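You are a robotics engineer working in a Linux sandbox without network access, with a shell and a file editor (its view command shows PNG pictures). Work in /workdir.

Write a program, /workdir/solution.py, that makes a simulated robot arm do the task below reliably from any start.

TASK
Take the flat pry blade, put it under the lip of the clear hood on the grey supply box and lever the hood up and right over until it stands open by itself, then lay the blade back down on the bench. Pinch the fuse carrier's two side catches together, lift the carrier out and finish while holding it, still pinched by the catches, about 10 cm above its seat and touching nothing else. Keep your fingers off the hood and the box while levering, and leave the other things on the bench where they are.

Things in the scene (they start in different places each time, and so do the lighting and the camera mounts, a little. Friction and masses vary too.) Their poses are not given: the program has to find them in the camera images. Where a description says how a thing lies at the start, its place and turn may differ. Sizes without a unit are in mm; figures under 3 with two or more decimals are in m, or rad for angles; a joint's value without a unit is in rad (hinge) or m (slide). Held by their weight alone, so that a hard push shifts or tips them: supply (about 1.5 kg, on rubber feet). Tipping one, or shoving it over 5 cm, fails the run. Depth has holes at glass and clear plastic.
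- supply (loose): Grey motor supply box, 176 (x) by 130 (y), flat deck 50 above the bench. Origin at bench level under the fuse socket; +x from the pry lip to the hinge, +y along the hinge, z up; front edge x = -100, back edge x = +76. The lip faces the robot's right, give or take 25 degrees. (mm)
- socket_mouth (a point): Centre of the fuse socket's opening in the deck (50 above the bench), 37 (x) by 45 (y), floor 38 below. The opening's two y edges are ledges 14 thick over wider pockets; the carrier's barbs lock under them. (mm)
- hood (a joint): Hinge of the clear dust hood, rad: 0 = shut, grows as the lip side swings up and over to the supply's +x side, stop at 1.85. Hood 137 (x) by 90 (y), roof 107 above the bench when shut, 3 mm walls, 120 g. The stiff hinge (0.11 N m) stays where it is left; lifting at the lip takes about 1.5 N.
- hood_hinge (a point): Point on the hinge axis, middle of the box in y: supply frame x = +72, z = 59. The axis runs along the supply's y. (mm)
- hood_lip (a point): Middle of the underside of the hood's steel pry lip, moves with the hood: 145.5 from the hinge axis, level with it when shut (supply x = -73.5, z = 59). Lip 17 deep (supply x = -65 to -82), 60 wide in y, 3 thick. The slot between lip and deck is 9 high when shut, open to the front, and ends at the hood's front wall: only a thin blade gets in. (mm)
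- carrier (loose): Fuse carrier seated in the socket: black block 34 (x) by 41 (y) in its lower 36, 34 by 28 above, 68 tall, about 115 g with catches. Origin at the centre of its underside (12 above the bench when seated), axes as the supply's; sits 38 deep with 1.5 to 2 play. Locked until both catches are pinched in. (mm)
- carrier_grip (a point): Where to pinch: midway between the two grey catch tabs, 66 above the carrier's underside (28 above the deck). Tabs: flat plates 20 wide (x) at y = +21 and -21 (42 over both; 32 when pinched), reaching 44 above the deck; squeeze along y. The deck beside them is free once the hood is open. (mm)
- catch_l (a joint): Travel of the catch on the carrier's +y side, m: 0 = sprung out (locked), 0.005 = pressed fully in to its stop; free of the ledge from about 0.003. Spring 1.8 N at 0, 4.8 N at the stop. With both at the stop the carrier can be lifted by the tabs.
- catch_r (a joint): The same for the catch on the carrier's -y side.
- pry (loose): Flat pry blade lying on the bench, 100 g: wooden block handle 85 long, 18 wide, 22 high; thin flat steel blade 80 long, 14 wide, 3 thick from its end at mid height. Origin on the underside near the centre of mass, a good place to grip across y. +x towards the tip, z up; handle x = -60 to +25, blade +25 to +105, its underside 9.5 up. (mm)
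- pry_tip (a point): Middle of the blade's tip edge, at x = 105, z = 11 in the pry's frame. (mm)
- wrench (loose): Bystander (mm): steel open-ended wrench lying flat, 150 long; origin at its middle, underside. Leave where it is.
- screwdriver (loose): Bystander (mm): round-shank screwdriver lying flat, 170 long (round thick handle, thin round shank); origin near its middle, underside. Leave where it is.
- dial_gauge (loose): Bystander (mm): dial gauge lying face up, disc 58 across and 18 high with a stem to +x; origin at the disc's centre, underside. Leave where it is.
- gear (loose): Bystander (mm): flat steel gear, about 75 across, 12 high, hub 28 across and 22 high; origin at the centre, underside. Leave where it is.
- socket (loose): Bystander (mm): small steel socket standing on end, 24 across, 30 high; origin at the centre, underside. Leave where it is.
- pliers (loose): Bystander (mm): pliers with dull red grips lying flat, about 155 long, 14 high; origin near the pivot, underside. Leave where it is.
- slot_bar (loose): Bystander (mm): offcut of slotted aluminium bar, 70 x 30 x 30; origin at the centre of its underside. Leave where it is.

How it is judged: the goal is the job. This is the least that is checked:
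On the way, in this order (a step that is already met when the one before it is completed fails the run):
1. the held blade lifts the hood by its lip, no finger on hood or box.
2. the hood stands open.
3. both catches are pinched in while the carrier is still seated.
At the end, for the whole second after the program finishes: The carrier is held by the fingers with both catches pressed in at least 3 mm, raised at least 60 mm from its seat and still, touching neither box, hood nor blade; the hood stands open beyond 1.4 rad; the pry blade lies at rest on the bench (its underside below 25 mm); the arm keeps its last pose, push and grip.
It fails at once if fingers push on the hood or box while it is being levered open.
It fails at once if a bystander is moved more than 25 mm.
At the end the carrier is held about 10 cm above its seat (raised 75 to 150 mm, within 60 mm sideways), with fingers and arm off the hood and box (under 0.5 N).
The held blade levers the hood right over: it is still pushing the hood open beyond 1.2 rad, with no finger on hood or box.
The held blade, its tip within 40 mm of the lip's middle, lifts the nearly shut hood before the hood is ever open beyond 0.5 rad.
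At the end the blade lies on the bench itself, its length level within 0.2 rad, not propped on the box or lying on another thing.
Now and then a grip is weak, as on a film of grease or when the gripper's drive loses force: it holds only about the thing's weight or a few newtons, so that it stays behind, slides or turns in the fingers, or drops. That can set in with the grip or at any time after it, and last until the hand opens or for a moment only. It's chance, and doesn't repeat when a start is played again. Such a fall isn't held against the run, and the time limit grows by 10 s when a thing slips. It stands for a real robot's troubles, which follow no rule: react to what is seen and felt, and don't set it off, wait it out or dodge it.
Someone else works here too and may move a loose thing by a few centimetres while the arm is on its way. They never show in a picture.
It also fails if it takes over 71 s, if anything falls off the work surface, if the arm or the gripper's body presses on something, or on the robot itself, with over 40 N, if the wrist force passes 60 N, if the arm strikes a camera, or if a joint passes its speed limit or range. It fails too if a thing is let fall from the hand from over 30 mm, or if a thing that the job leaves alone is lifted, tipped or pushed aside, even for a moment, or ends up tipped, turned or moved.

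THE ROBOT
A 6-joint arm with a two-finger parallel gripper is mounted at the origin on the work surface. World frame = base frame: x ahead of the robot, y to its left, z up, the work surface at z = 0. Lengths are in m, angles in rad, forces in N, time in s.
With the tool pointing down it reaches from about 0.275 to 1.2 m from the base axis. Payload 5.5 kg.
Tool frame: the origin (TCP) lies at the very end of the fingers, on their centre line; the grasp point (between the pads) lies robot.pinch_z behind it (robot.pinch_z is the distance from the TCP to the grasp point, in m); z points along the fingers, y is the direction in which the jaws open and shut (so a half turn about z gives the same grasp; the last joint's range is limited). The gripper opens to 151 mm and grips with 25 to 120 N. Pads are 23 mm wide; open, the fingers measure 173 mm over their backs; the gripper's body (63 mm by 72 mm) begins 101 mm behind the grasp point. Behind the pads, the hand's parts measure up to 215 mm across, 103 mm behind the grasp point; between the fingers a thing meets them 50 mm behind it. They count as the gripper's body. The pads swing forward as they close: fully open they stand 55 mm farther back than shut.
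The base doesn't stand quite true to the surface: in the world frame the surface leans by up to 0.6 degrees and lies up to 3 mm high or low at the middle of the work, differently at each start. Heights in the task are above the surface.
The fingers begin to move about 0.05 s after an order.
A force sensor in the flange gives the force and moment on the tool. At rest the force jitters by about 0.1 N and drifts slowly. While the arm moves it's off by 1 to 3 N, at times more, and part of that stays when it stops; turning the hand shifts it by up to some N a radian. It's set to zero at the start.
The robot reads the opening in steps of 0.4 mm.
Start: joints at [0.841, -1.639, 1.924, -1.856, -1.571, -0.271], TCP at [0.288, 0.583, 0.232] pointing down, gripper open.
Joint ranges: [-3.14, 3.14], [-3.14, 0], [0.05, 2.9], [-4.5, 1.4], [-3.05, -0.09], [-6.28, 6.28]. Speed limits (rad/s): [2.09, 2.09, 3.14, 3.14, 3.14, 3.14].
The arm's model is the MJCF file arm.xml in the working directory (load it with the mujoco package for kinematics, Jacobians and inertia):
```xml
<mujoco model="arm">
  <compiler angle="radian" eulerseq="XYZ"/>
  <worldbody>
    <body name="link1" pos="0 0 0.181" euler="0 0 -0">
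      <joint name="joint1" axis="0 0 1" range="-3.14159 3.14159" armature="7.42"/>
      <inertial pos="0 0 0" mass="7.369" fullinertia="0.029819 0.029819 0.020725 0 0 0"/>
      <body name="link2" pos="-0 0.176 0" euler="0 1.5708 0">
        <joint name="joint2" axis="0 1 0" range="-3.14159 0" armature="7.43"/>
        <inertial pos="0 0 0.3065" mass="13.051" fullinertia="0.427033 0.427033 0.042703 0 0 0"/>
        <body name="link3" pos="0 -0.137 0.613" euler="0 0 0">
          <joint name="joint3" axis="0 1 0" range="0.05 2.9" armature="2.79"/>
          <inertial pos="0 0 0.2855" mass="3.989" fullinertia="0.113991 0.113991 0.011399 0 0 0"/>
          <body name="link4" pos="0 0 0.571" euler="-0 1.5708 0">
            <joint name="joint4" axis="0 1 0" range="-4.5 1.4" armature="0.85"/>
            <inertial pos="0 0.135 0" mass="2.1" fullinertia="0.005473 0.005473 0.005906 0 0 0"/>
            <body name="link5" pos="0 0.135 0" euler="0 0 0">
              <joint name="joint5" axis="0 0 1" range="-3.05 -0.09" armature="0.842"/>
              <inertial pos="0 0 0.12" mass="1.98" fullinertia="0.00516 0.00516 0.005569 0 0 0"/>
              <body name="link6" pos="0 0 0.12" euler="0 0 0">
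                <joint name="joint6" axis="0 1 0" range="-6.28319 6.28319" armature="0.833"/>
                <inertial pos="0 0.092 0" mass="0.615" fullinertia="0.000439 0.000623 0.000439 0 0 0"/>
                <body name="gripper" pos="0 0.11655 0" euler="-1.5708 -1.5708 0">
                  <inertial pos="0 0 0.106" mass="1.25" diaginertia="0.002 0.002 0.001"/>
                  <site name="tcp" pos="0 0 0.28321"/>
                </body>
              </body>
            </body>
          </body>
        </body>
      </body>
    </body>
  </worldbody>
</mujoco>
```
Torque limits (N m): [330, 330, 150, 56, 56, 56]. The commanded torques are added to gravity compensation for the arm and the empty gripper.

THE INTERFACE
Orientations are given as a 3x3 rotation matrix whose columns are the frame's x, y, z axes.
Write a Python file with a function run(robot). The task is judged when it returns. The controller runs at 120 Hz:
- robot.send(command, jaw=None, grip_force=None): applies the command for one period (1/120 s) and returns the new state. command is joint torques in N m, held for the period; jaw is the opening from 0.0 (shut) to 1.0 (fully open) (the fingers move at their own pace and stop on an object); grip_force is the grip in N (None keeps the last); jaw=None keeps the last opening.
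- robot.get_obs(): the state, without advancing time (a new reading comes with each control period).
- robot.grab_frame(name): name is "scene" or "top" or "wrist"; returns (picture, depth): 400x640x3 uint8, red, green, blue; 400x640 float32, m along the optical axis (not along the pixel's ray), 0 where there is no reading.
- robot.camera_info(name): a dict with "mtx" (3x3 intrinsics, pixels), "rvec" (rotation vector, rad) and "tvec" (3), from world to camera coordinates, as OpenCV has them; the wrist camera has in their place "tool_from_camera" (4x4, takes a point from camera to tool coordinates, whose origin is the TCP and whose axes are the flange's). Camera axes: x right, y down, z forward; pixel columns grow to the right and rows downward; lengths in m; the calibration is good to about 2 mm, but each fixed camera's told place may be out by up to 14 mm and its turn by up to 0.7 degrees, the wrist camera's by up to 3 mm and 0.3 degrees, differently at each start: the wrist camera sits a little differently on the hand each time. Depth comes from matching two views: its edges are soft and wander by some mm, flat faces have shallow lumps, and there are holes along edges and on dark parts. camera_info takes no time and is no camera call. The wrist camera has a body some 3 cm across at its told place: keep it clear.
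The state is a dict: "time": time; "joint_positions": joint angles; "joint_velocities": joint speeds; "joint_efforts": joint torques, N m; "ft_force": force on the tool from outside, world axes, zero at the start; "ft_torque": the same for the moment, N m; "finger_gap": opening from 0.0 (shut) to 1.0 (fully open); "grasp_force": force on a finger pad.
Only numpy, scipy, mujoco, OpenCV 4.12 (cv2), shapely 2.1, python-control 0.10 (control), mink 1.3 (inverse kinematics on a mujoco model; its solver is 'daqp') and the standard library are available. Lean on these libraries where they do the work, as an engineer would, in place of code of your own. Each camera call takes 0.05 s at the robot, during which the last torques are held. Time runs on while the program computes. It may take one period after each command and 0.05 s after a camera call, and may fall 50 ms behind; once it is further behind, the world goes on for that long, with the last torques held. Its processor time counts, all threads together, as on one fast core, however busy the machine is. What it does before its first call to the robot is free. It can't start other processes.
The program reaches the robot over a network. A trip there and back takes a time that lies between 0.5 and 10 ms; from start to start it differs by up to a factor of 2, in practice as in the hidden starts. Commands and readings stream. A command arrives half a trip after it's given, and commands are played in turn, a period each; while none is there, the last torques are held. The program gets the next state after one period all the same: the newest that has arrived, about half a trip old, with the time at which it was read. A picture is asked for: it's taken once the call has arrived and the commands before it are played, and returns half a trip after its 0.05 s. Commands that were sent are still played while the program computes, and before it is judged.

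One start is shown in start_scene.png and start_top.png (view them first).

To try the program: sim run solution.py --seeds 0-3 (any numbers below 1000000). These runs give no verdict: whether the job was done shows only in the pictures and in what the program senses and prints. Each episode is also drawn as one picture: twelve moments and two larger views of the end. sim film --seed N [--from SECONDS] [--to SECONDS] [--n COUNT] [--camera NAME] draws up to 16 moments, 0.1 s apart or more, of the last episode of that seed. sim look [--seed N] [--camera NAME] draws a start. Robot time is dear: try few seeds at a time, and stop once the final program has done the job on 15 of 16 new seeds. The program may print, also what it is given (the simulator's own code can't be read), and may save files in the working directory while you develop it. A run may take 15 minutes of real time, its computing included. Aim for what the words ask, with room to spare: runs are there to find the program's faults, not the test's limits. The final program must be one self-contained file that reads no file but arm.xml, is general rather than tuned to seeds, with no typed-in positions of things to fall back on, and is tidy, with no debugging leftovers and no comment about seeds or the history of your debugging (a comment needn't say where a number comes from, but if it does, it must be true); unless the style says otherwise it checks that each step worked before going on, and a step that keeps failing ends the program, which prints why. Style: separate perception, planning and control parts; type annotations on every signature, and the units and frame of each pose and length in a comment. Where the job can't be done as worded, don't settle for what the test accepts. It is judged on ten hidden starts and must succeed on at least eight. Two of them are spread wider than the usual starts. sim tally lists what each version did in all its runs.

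```bash
cd /workdir; ls -la; cat arm.xml | head -5; sim --help; nproc; python -V
```

View /workdir/start_scene.png

View /workdir/start_top.png

```text
total 688
drwxr-xr-x  3 agent agent   4096 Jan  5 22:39 .
drwxr-xr-x 23 root  root    4096 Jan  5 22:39 ..
-rw-r--r--  1 agent agent   1917 Jan  1  1970 arm.xml
drwxr-xr-x  2 agent agent   4096 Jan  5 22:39 pics
-rw-r--r--  1 agent agent 363052 Jan  1  1970 start_scene.png
-rw-r--r--  1 agent agent 320334 Jan  1  1970 start_top.png
<mujoco model="arm">
  <compiler angle="radian" eulerseq="XYZ"/>
  <worldbody>
    <body name="link1" pos="0 0 0.181" euler="0 0 -0">
      <joint name="joint1" axis="0 0 1" range="-3.14159 3.14159" armature="7.42"/>
usage: sim [-h] {run,look,film,tally} ...

positional arguments:
  {run,look,film,tally}

options:
  -h, --help            show this help message and exit
4
Python 3.13.15
```

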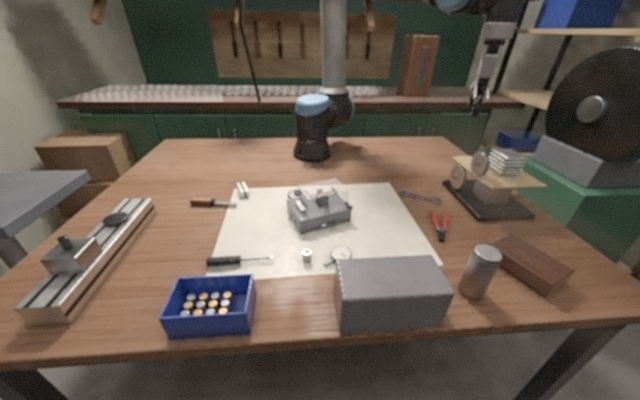

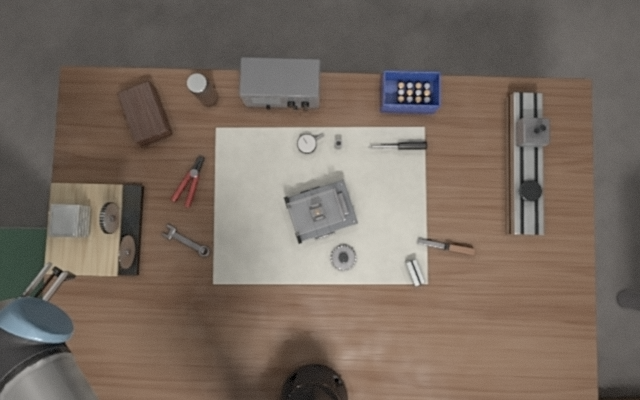

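```bash
cd /workdir; sim run --help; sim look --help; sim film --help; sim tally; ls pics; pip list 2>/dev/null
```

```text
usage: sim run [-h] [--seeds SEEDS] [--film] program

positional arguments:
  program

options:
  -h, --help     show this help message and exit
  --seeds SEEDS
  --film
usage: sim look [-h] [--seed SEED] [--camera CAMERA]

options:
  -h, --help       show this help message and exit
  --seed SEED
  --camera CAMERA
usage: sim film [-h] [--seed SEED] [--from START] [--to STOP] [--n N]
                [--camera CAMERA]

options:
  -h, --help       show this help message and exit
  --seed SEED
  --from START
  --to STOP
  --n N
  --camera CAMERA
no runs yet
```

```bash
cd /workdir; for s in 1 2 3 4 5 6; do sim look --seed $s --camera top; done; sim look --seed 1 --camera wrist; sim look --seed 1; ls pics
```

```text
picture: /workdir/pics/look_1.png
picture: /workdir/pics/look_2.png
picture: /workdir/pics/look_3.png
picture: /workdir/pics/look_4.png
picture: /workdir/pics/look_5.png
picture: /workdir/pics/look_6.png
picture: /workdir/pics/look_7.png
picture: /workdir/pics/look_8.png
look_1.png
look_2.png
look_3.png
look_4.png
look_5.png
look_6.png
look_7.png
look_8.png
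```

```bash
cd /workdir; python -c "
import cv2,numpy as np
I=[cv2.imread(f'pics/look_{i}.png') for i in range(1,9)]
print([i.shape for i in I])
I=[cv2.resize(i,(640,400)) for i in I]
cv2.imwrite('m.png',np.vstack([np.hstack(I[k:k+2]) for k in range(0,8,2)]))"
```

View /workdir/m.png

```text
[(400, 640, 3), (400, 640, 3), (400, 640, 3), (400, 640, 3), (400, 640, 3), (400, 640, 3), (400, 640, 3), (400, 640, 3)]
```

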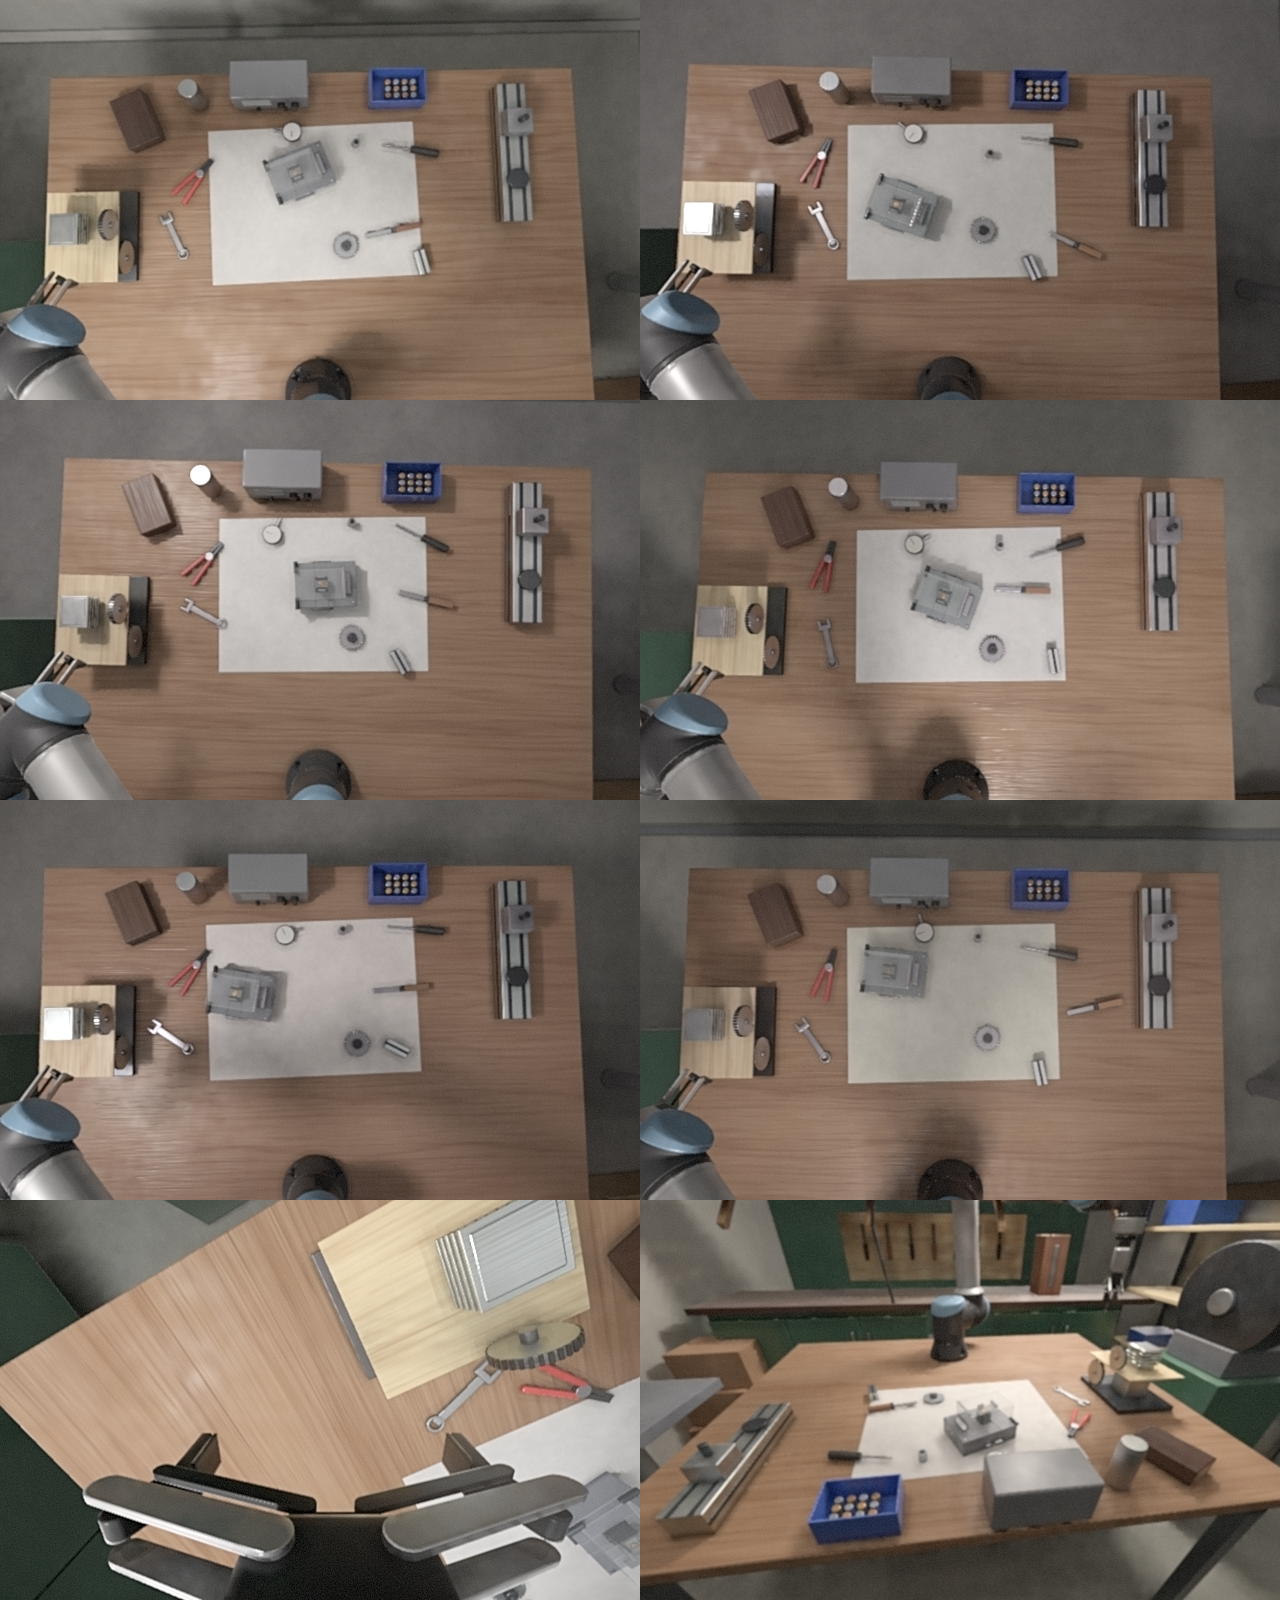

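```bash
cd /workdir; mkdir -p data; cat > probe0.py <<'E'
import numpy as np, pickle, time
def run(robot):
    d={}
    for n in ("top","scene","wrist"):
        d[n]=(robot.grab_frame(n),robot.camera_info(n))
    d['obs']=robot.get_obs()
    print(robot.pinch_z,[a for a in dir(robot) if a[0]!='_'])
    print(d['obs']); print({n:d[n][1] for n in ("top","scene","wrist")})
    import os
    k=len([f for f in os.listdir('/workdir/data') if f.startswith('s')])
    pickle.dump(d,open(f'/workdir/data/s{k}.pkl','wb'))
E
sim run probe0.py --seeds 0; ls data
```

```text
seed 0: ran (1.46 s)
  peaks (forces smoothed over 0.04 s; joint_speed as a share of its limit): {'wrist_N': 0.5, 'joint_speed': 0.0}
  printed:
    0.018 ['IKError', 'camera_info', 'get_obs', 'grab_frame', 'pinch_z', 'send']
    {'time': 0.1583, 'joint_positions': array([ 0.84097968, -1.63835728,  1.9251409 , -1.85599707, -1.57078243,
           -0.2709909 ]), 'joint_velocities': array([ 7.11986252e-04,  1.00790907e-04,  2.22066807e-04,  1.09239139e-03,
            7.38215165e-06, -1.50721279e-03]), 'joint_efforts': array([-2.50016737e-02, -4.08286516e+01, -4.71208583e+01, -4.51086734e+00,
           -5.32704874e-03,  4.52426291e-03]), 'ft_force': array([-0.10481466,  0.06641019, -0.12746997]), 'ft_torque': array([-0.0024482 ,  0.00195203,  0.00028016]), 'grasp_force': 0.0, 'finger_gap': 0.9992838196286472}
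    {'top': {'mtx': array([[414.37698539,   0.        , 317.78264877],
           [  0.        , 414.37698539, 199.6484567 ],
           [  0.        ,   0.        ,   1.        ]]), 'rvec': array([ 2.17284746, -2.20165382,  0.06575672]), 'tvec': array([-0.00934538,  0.55810443,  1.18560468])}, 'scene': {'mtx': array([[269.36126514,   0.        , 323.90727398],
           [  0.        , 269.36126514, 199.22137554],
           [  0.        ,   0.        ,   1.        ]]), 'rvec': array([ 1.67297985,  1.54337583, -0.81288651]), 'tvec': array([-0.04567519, -0.22900026,  1.35776998])}, 'wrist': {'mtx': array([[285.12536498,   0.        , 323.58298216],
           [  0.        , 285.12536498, 198.02972375],
           [  0.        ,   0.        ,   1.        ]]), 'tool_from_camera': array([[-6.26760271e-04, -9.30732555e-01, -3.65700040e-01,
             1.00782637e-01],
           [ 9.99999518e-01, -8.59572686e-04,  4.73809938e-04,
            -7.38929740e-03],
           [-7.55336099e-04, -3.65699567e-01,  9.30732645e-01,
            -2.22890398e-01],
           [ 0.00000000e+00,  0.00000000e+00,  0.00000000e+00,
             1.00000000e+00]])}}
1 run
s0.pkl
```

```bash
cd /workdir; sim run probe0.py --seeds 1-5 | grep -E "^seed"; cat > v0.py <<'E'
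import pickle,cv2,numpy as np,mujoco
m=mujoco.MjModel.from_xml_path('arm.xml');dd=mujoco.MjData(m)
dd.qpos[:]=[0.841, -1.639, 1.924, -1.856, -1.571, -0.271];mujoco.mj_forward(m,dd);print(dd.site_xpos,dd.site_xmat.reshape(3,3))
out=[]
for k in (0,1,3):
    d=pickle.load(open(f'data/s{k}.pkl','rb'))
    row=[]
    for n in('top','scene'):
        (im,D),c=d[n];K=c['mtx'];R=cv2.Rodrigues(c['rvec'])[0];t=c['tvec'];print(n,-R.T@t)
        v,u=np.mgrid[:400,:640];P=np.dstack([(u-K[0,2])/K[0,0]*D,(v-K[1,2])/K[1,1]*D,D]);W=(P-t)@R
        h=cv2.applyColorMap(np.clip((W[...,2]+.02)/.12*255,0,255).astype('u1'),cv2.COLORMAP_TURBO);h[D==0]=0
        row.append(h)
    out.append(np.hstack(row))
cv2.imwrite('m.png',np.vstack(out))
E
python v0.py
```

View /workdir/m.png

```text
seed 1: ran (1.46 s)
seed 2: ran (1.46 s)
seed 3: ran (1.46 s)
seed 4: ran (1.46 s)
seed 5: ran (1.46 s)
[[0.28792336 0.58271996 0.23229561]] [[ 4.42865937e-01  8.96587798e-01  2.85987644e-04]
 [ 8.96587834e-01 -4.42865957e-01  8.90506305e-06]
 [ 1.34638363e-04  2.52469293e-04 -9.99999959e-01]]
top [ 0.48129847 -0.02051796  1.21867024]
scene [ 1.25750129 -0.075725    0.55769427]
top [ 0.47189532 -0.00689017  1.24123138]
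scene [ 1.27064069 -0.07519692  0.53992157]
top [0.46994123 0.00435166 1.24437964]
scene [ 1.27320413 -0.06371817  0.53365888]
```

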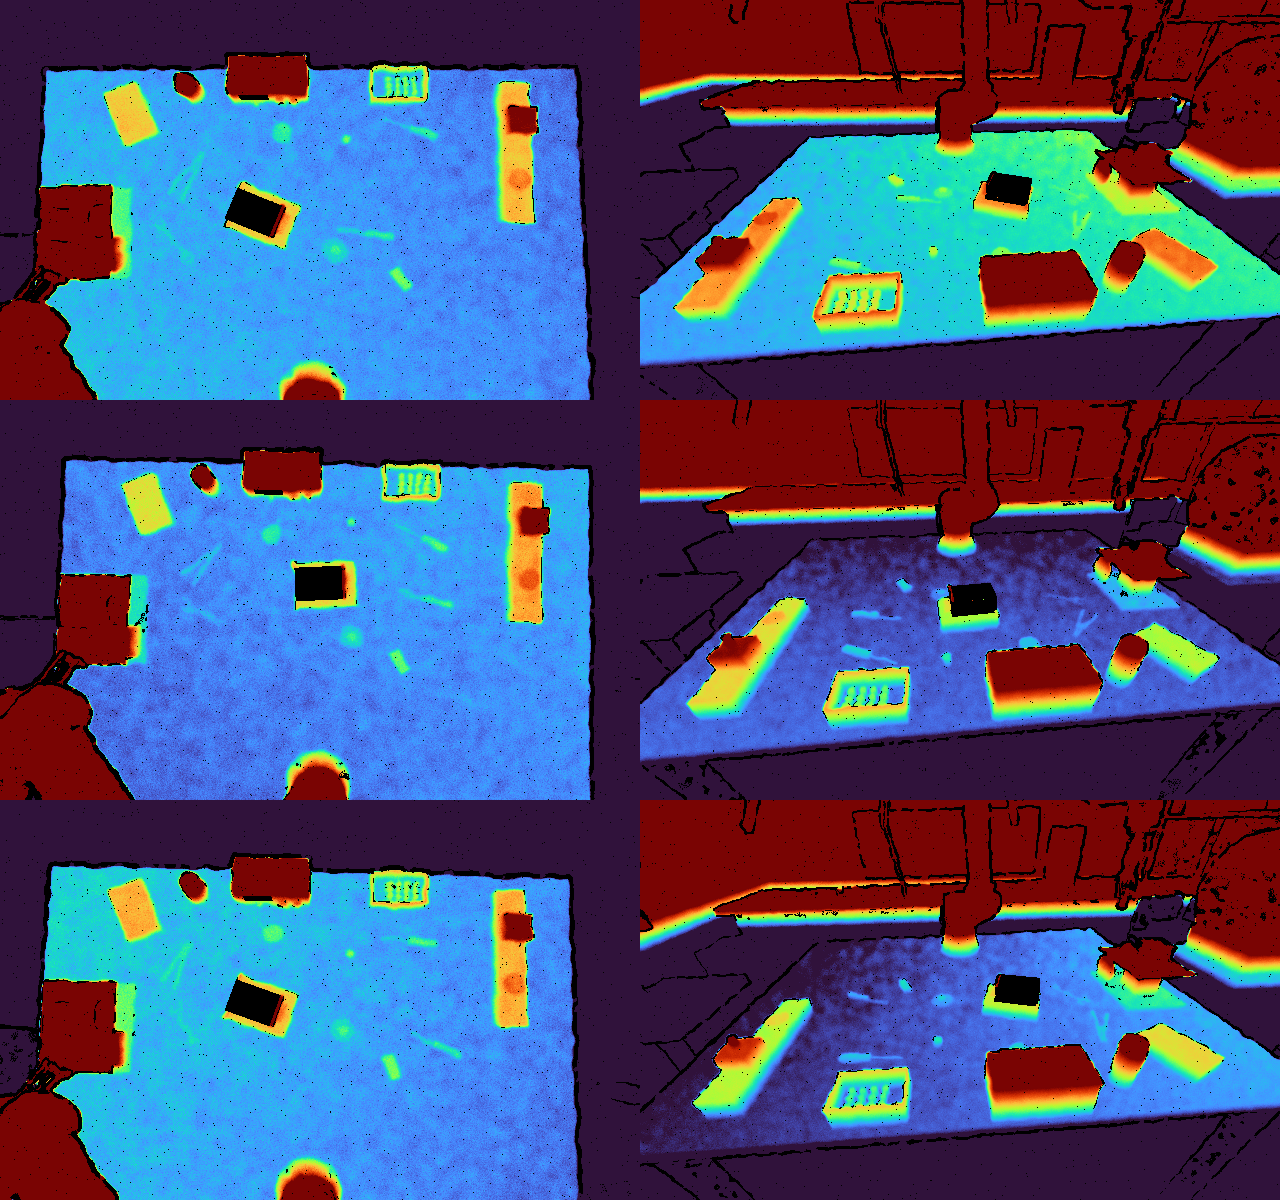

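```bash
cd /workdir; cat > probe1.py <<'E'
import numpy as np, pickle, mujoco, cv2
from scipy.spatial.transform import Rotation as Rot
DT=1/120
m=mujoco.MjModel.from_xml_path('arm.xml');d=mujoco.MjData(m); m.opt.gravity[:]=0
def fk(q):
    d.qpos[:]=q;mujoco.mj_kinematics(m,d);mujoco.mj_comPos(m,d);return d.site_xpos[0].copy(),d.site_xmat[0].reshape(3,3).copy()
def jac():
    J=np.zeros((6,6));mujoco.mj_jacSite(m,d,J[:3],J[3:],0);return J
def ik(q,p,R):
    for _ in range(2):
        a,B=fk(q);q=q+np.linalg.solve(jac(),np.r_[p-a,Rot.from_matrix(R@B.T).as_rotvec()])
    return q
def down(y): c,s=np.cos(y),np.sin(y);return np.array([[c,s,0],[s,-c,0],[0,0,-1.]])
class A:
    def __init__(s,r): s.r=r;s.o=r.get_obs();s.q=s.o['joint_positions'].copy();s.v=np.zeros(6);s.I=np.zeros(6);s.log=[];s.jaw=1.;s.f=60
    def step(s,q):
        v=(q-s.q)/DT;a=(v-s.v)/DT;s.q,s.v=q,v
        e=q-s.o['joint_positions']-v*1.5*DT;ed=v-a*DT-s.o['joint_velocities']
        d.qpos[:]=q;d.qvel[:]=v;mujoco.mj_forward(m,d);M=np.zeros((6,6))
        for i in range(6): mujoco.mj_mulM(m,d,M[i],np.eye(6)[i])
        s.I+=M@e*1500*DT
        t=M@(a+400*e+32*ed)+s.I+d.qfrc_bias
        s.o=s.r.send(t,s.jaw,s.f);o=s.o
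        s.log.append(np.r_[o['time'],q,v,e,t-M@a-d.qfrc_bias,o['joint_velocities'],o['ft_force'],o['ft_torque'],o['finger_gap'],o['grasp_force'],(jac()@e)[:3]])
    def move(s,p,R,T):
        p0,R0=fk(s.q);rv=Rot.from_matrix(R@R0.T).as_rotvec();n=int(T/DT)
        for i in range(1,n+1):
            u=i/n;u=u**3*(10-15*u+6*u*u);s.step(ik(s.q,p0+u*(np.array(p)-p0),Rot.from_rotvec(rv*u).as_matrix()@R0))
    def hold(s,T):
        for i in range(int(T/DT)): s.step(s.q)
def run(robot):
    a=A(robot);F=[]
    def snap():
        a.hold(.4);F.append((robot.grab_frame('wrist'),robot.camera_info('wrist'),fk(a.o['joint_positions'])));a.hold(.1)
    Y=np.pi/2
    a.move([.42,.3,.3],down(Y),1.5)
    a.move([.5,.08,.18],down(Y-.35),1.3);snap()
    a.move([.48,.02,.09],down(Y-.35),1.);snap()
    a.move([.46,-.18,.10],down(Y),1.);snap()
    a.jaw=.35;a.hold(1);snap()
    a.move([.46,-.18,.06],down(Y),2.);snap()
    a.jaw=0;a.hold(1);snap();a.jaw=.5
    a.move([.46,-.1,.18],down(Y),1.)
    a.move([.52,.17,.16],down(Y-.35-2.7),2.2);snap()
    pickle.dump((F,np.array(a.log)),open('/workdir/data/w0.pkl','wb'))
E
sim run probe1.py --seeds 0; cat > v1.py <<'E'
import pickle,cv2,numpy as np
F,L=pickle.load(open('data/w0.pkl','rb'));out=[]
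for k in (0,1,2,4,6):
    (im,D),c,(p,R)=F[k];K=c['mtx'];T=c['tool_from_camera']
    v,u=np.mgrid[:400,:640];P=np.dstack([(u-K[0,2])/K[0,0]*D,(v-K[1,2])/K[1,1]*D,D]);W=(P@T[:3,:3].T+T[:3,3])@R.T+p
    h=cv2.applyColorMap(np.clip((W[...,2]+.01)/.09*255,0,255).astype('u1'),cv2.COLORMAP_TURBO);h[D==0]=0
    out.append(np.hstack([im[...,::-1],h]))
cv2.imwrite('m.png',np.vstack(out))
E
python v1.py; python -c "import matplotlib"
```

View /workdir/m.png

```text
seed 0: ran (17.17 s)
  peaks (forces smoothed over 0.04 s; joint_speed as a share of its limit): {'wrist_N': 2.14, 'joint_speed': 0.99}
seed 0 drawn, picture: /workdir/pics/film_7_0.png
1 run
```

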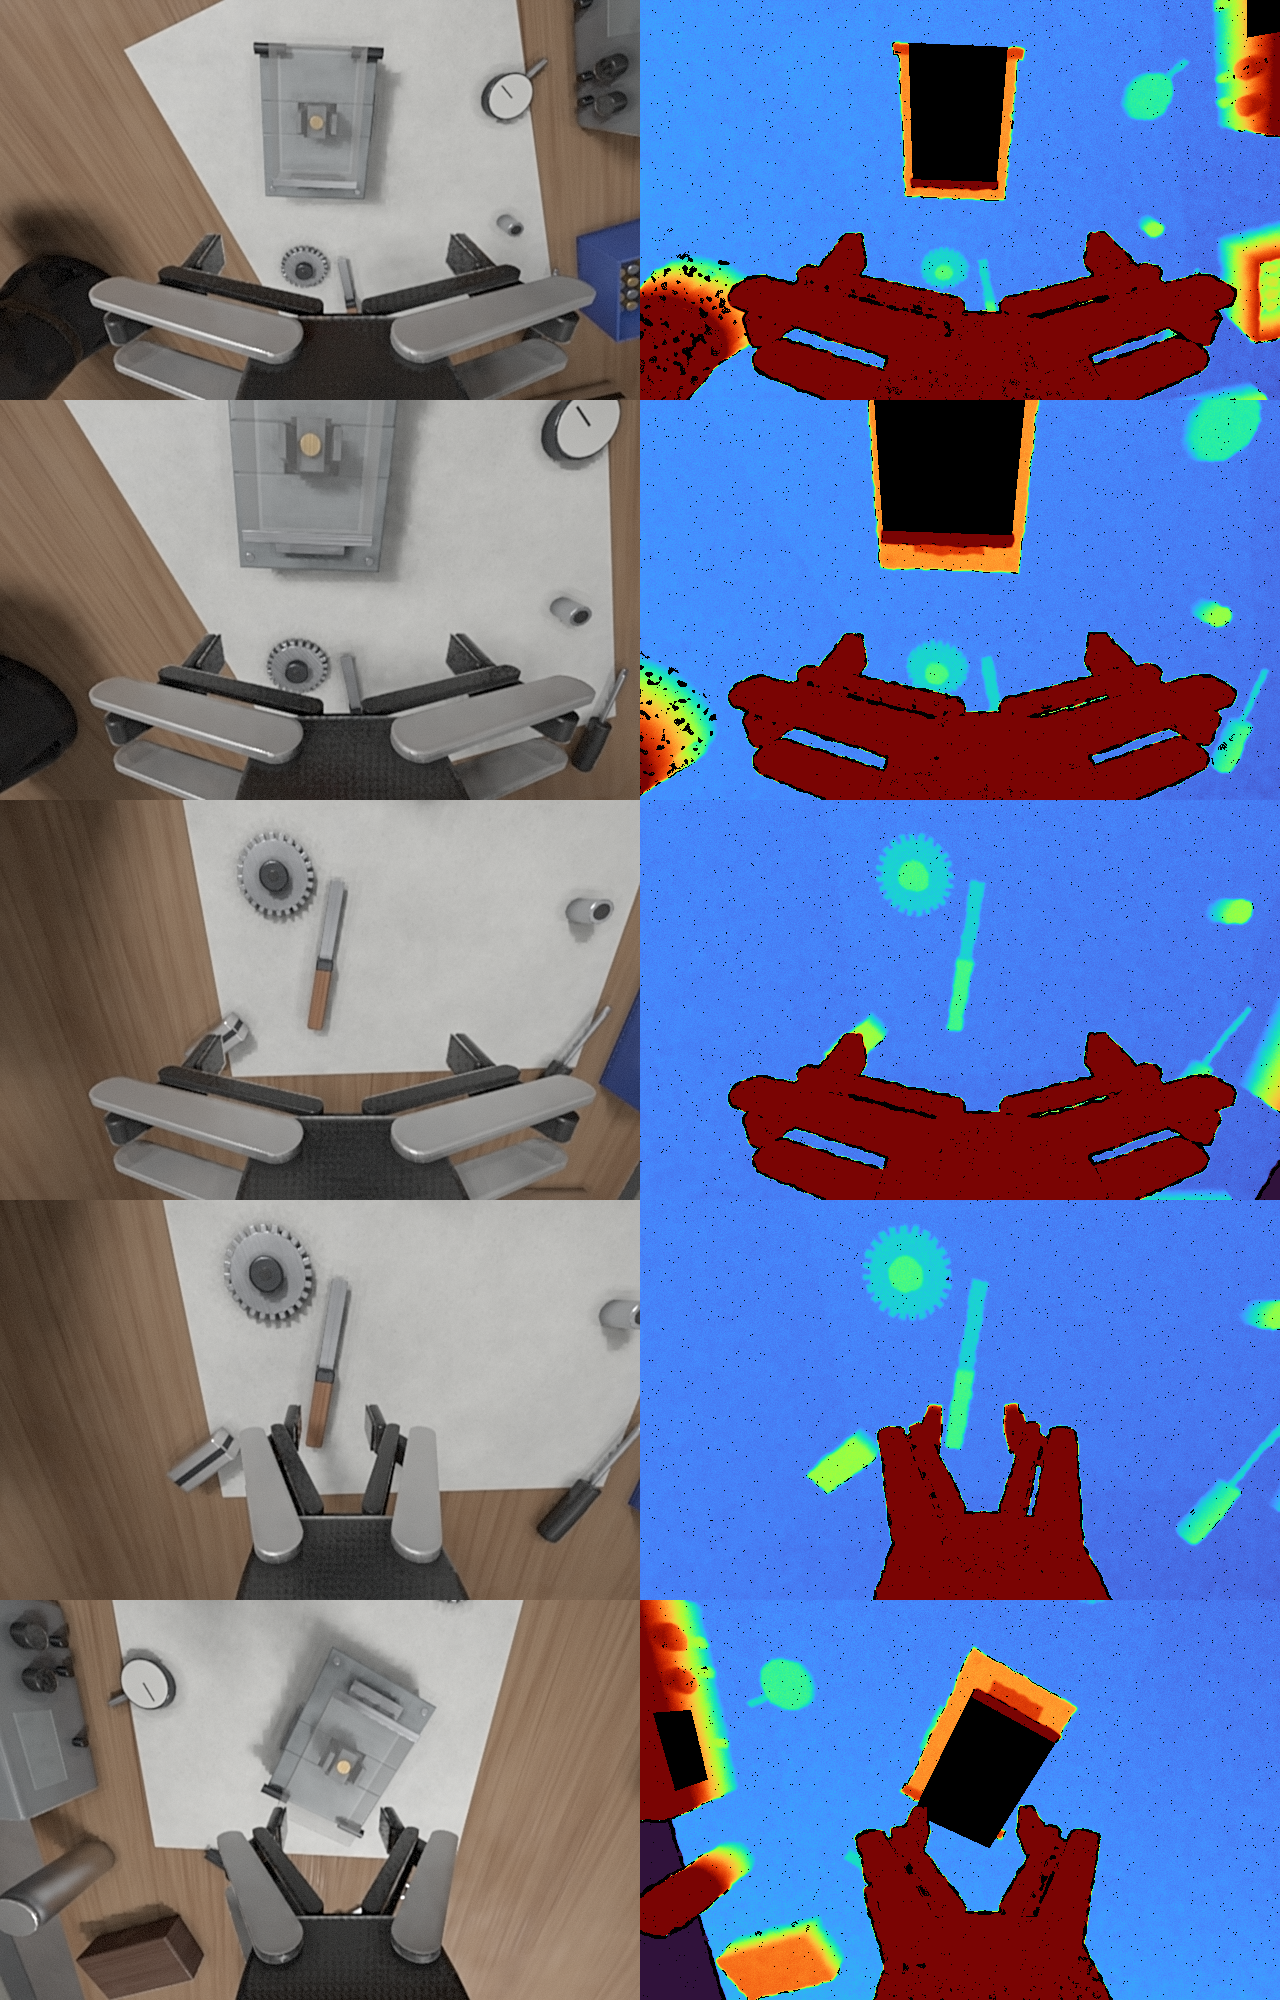

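```bash
cd /workdir; cat > v2.py <<'E'
import pickle,numpy as np,matplotlib;matplotlib.use('Agg');import matplotlib.pyplot as P
F,L=pickle.load(open('data/w0.pkl','rb'));t=L[:,0]
f,a=P.subplots(6,2,figsize=(16,16));a=a.T.ravel()
a[0].plot(t,L[:,39:42]*1e3);a[0].set_title('tcp err');a[1].plot(t,L[:,13:19]*1e3);a[2].plot(t,L[:,19:25]);a[3].plot(t,L[:,31:34]);a[4].plot(t,L[:,34:37]);a[5].plot(t,L[:,37]*151,t,L[:,38])
for j in range(6):a[6+j].plot(L[:,7+j],L[:,19+j],'.',ms=2)
for x in a:x.grid()
P.tight_layout();P.savefig('m.png',dpi=90)
print(np.unique(np.round(np.diff(t)*120),return_counts=True))
f,a=P.subplots(2,3,figsize=(18,12));a=a.ravel()
for i,(k,cx,cy) in enumerate([(0,.54,.15),(1,.54,.15),(6,.54,.15),(2,.47,-.14),(4,.47,-.14)]):
    (im,D),c,(p,R)=F[k];K=c['mtx'];T=c['tool_from_camera']
    v,u=np.mgrid[:400,:640];Q=np.dstack([(u-K[0,2])/K[0,0]*D,(v-K[1,2])/K[1,1]*D,D]);W=((Q@T[:3,:3].T+T[:3,3])@R.T+p)[D>0]
    W=W[(abs(W[:,0]-cx)<.13)&(abs(W[:,1]-cy)<.13)]
    s=a[i].scatter(W[:,0],W[:,1],c=W[:,2]*1e3,s=3,cmap='turbo',vmin=42 if i<3 else -2,vmax=70 if i<3 else 28);P.colorbar(s);a[i].set_aspect(1);a[i].grid()
(im,D),c,_=F[4];Q=np.dstack([(u-K[0,2])/K[0,0]*D,(v-K[1,2])/K[1,1]*D,D]);W=((Q@T[:3,:3].T+T[:3,3]))[D>0];W=W[W[:,2]<.02];W=W[abs(W[:,1])<.1];a[5].scatter(W[:,1],W[:,2],c=W[:,0],s=2);a[5].grid()
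P.tight_layout();P.savefig('m2.png',dpi=90)
E
python v2.py
```

View /workdir/m.png

View /workdir/m2.png

```text
(array([1., 7., 8.]), array([1852,    5,    2]))
```

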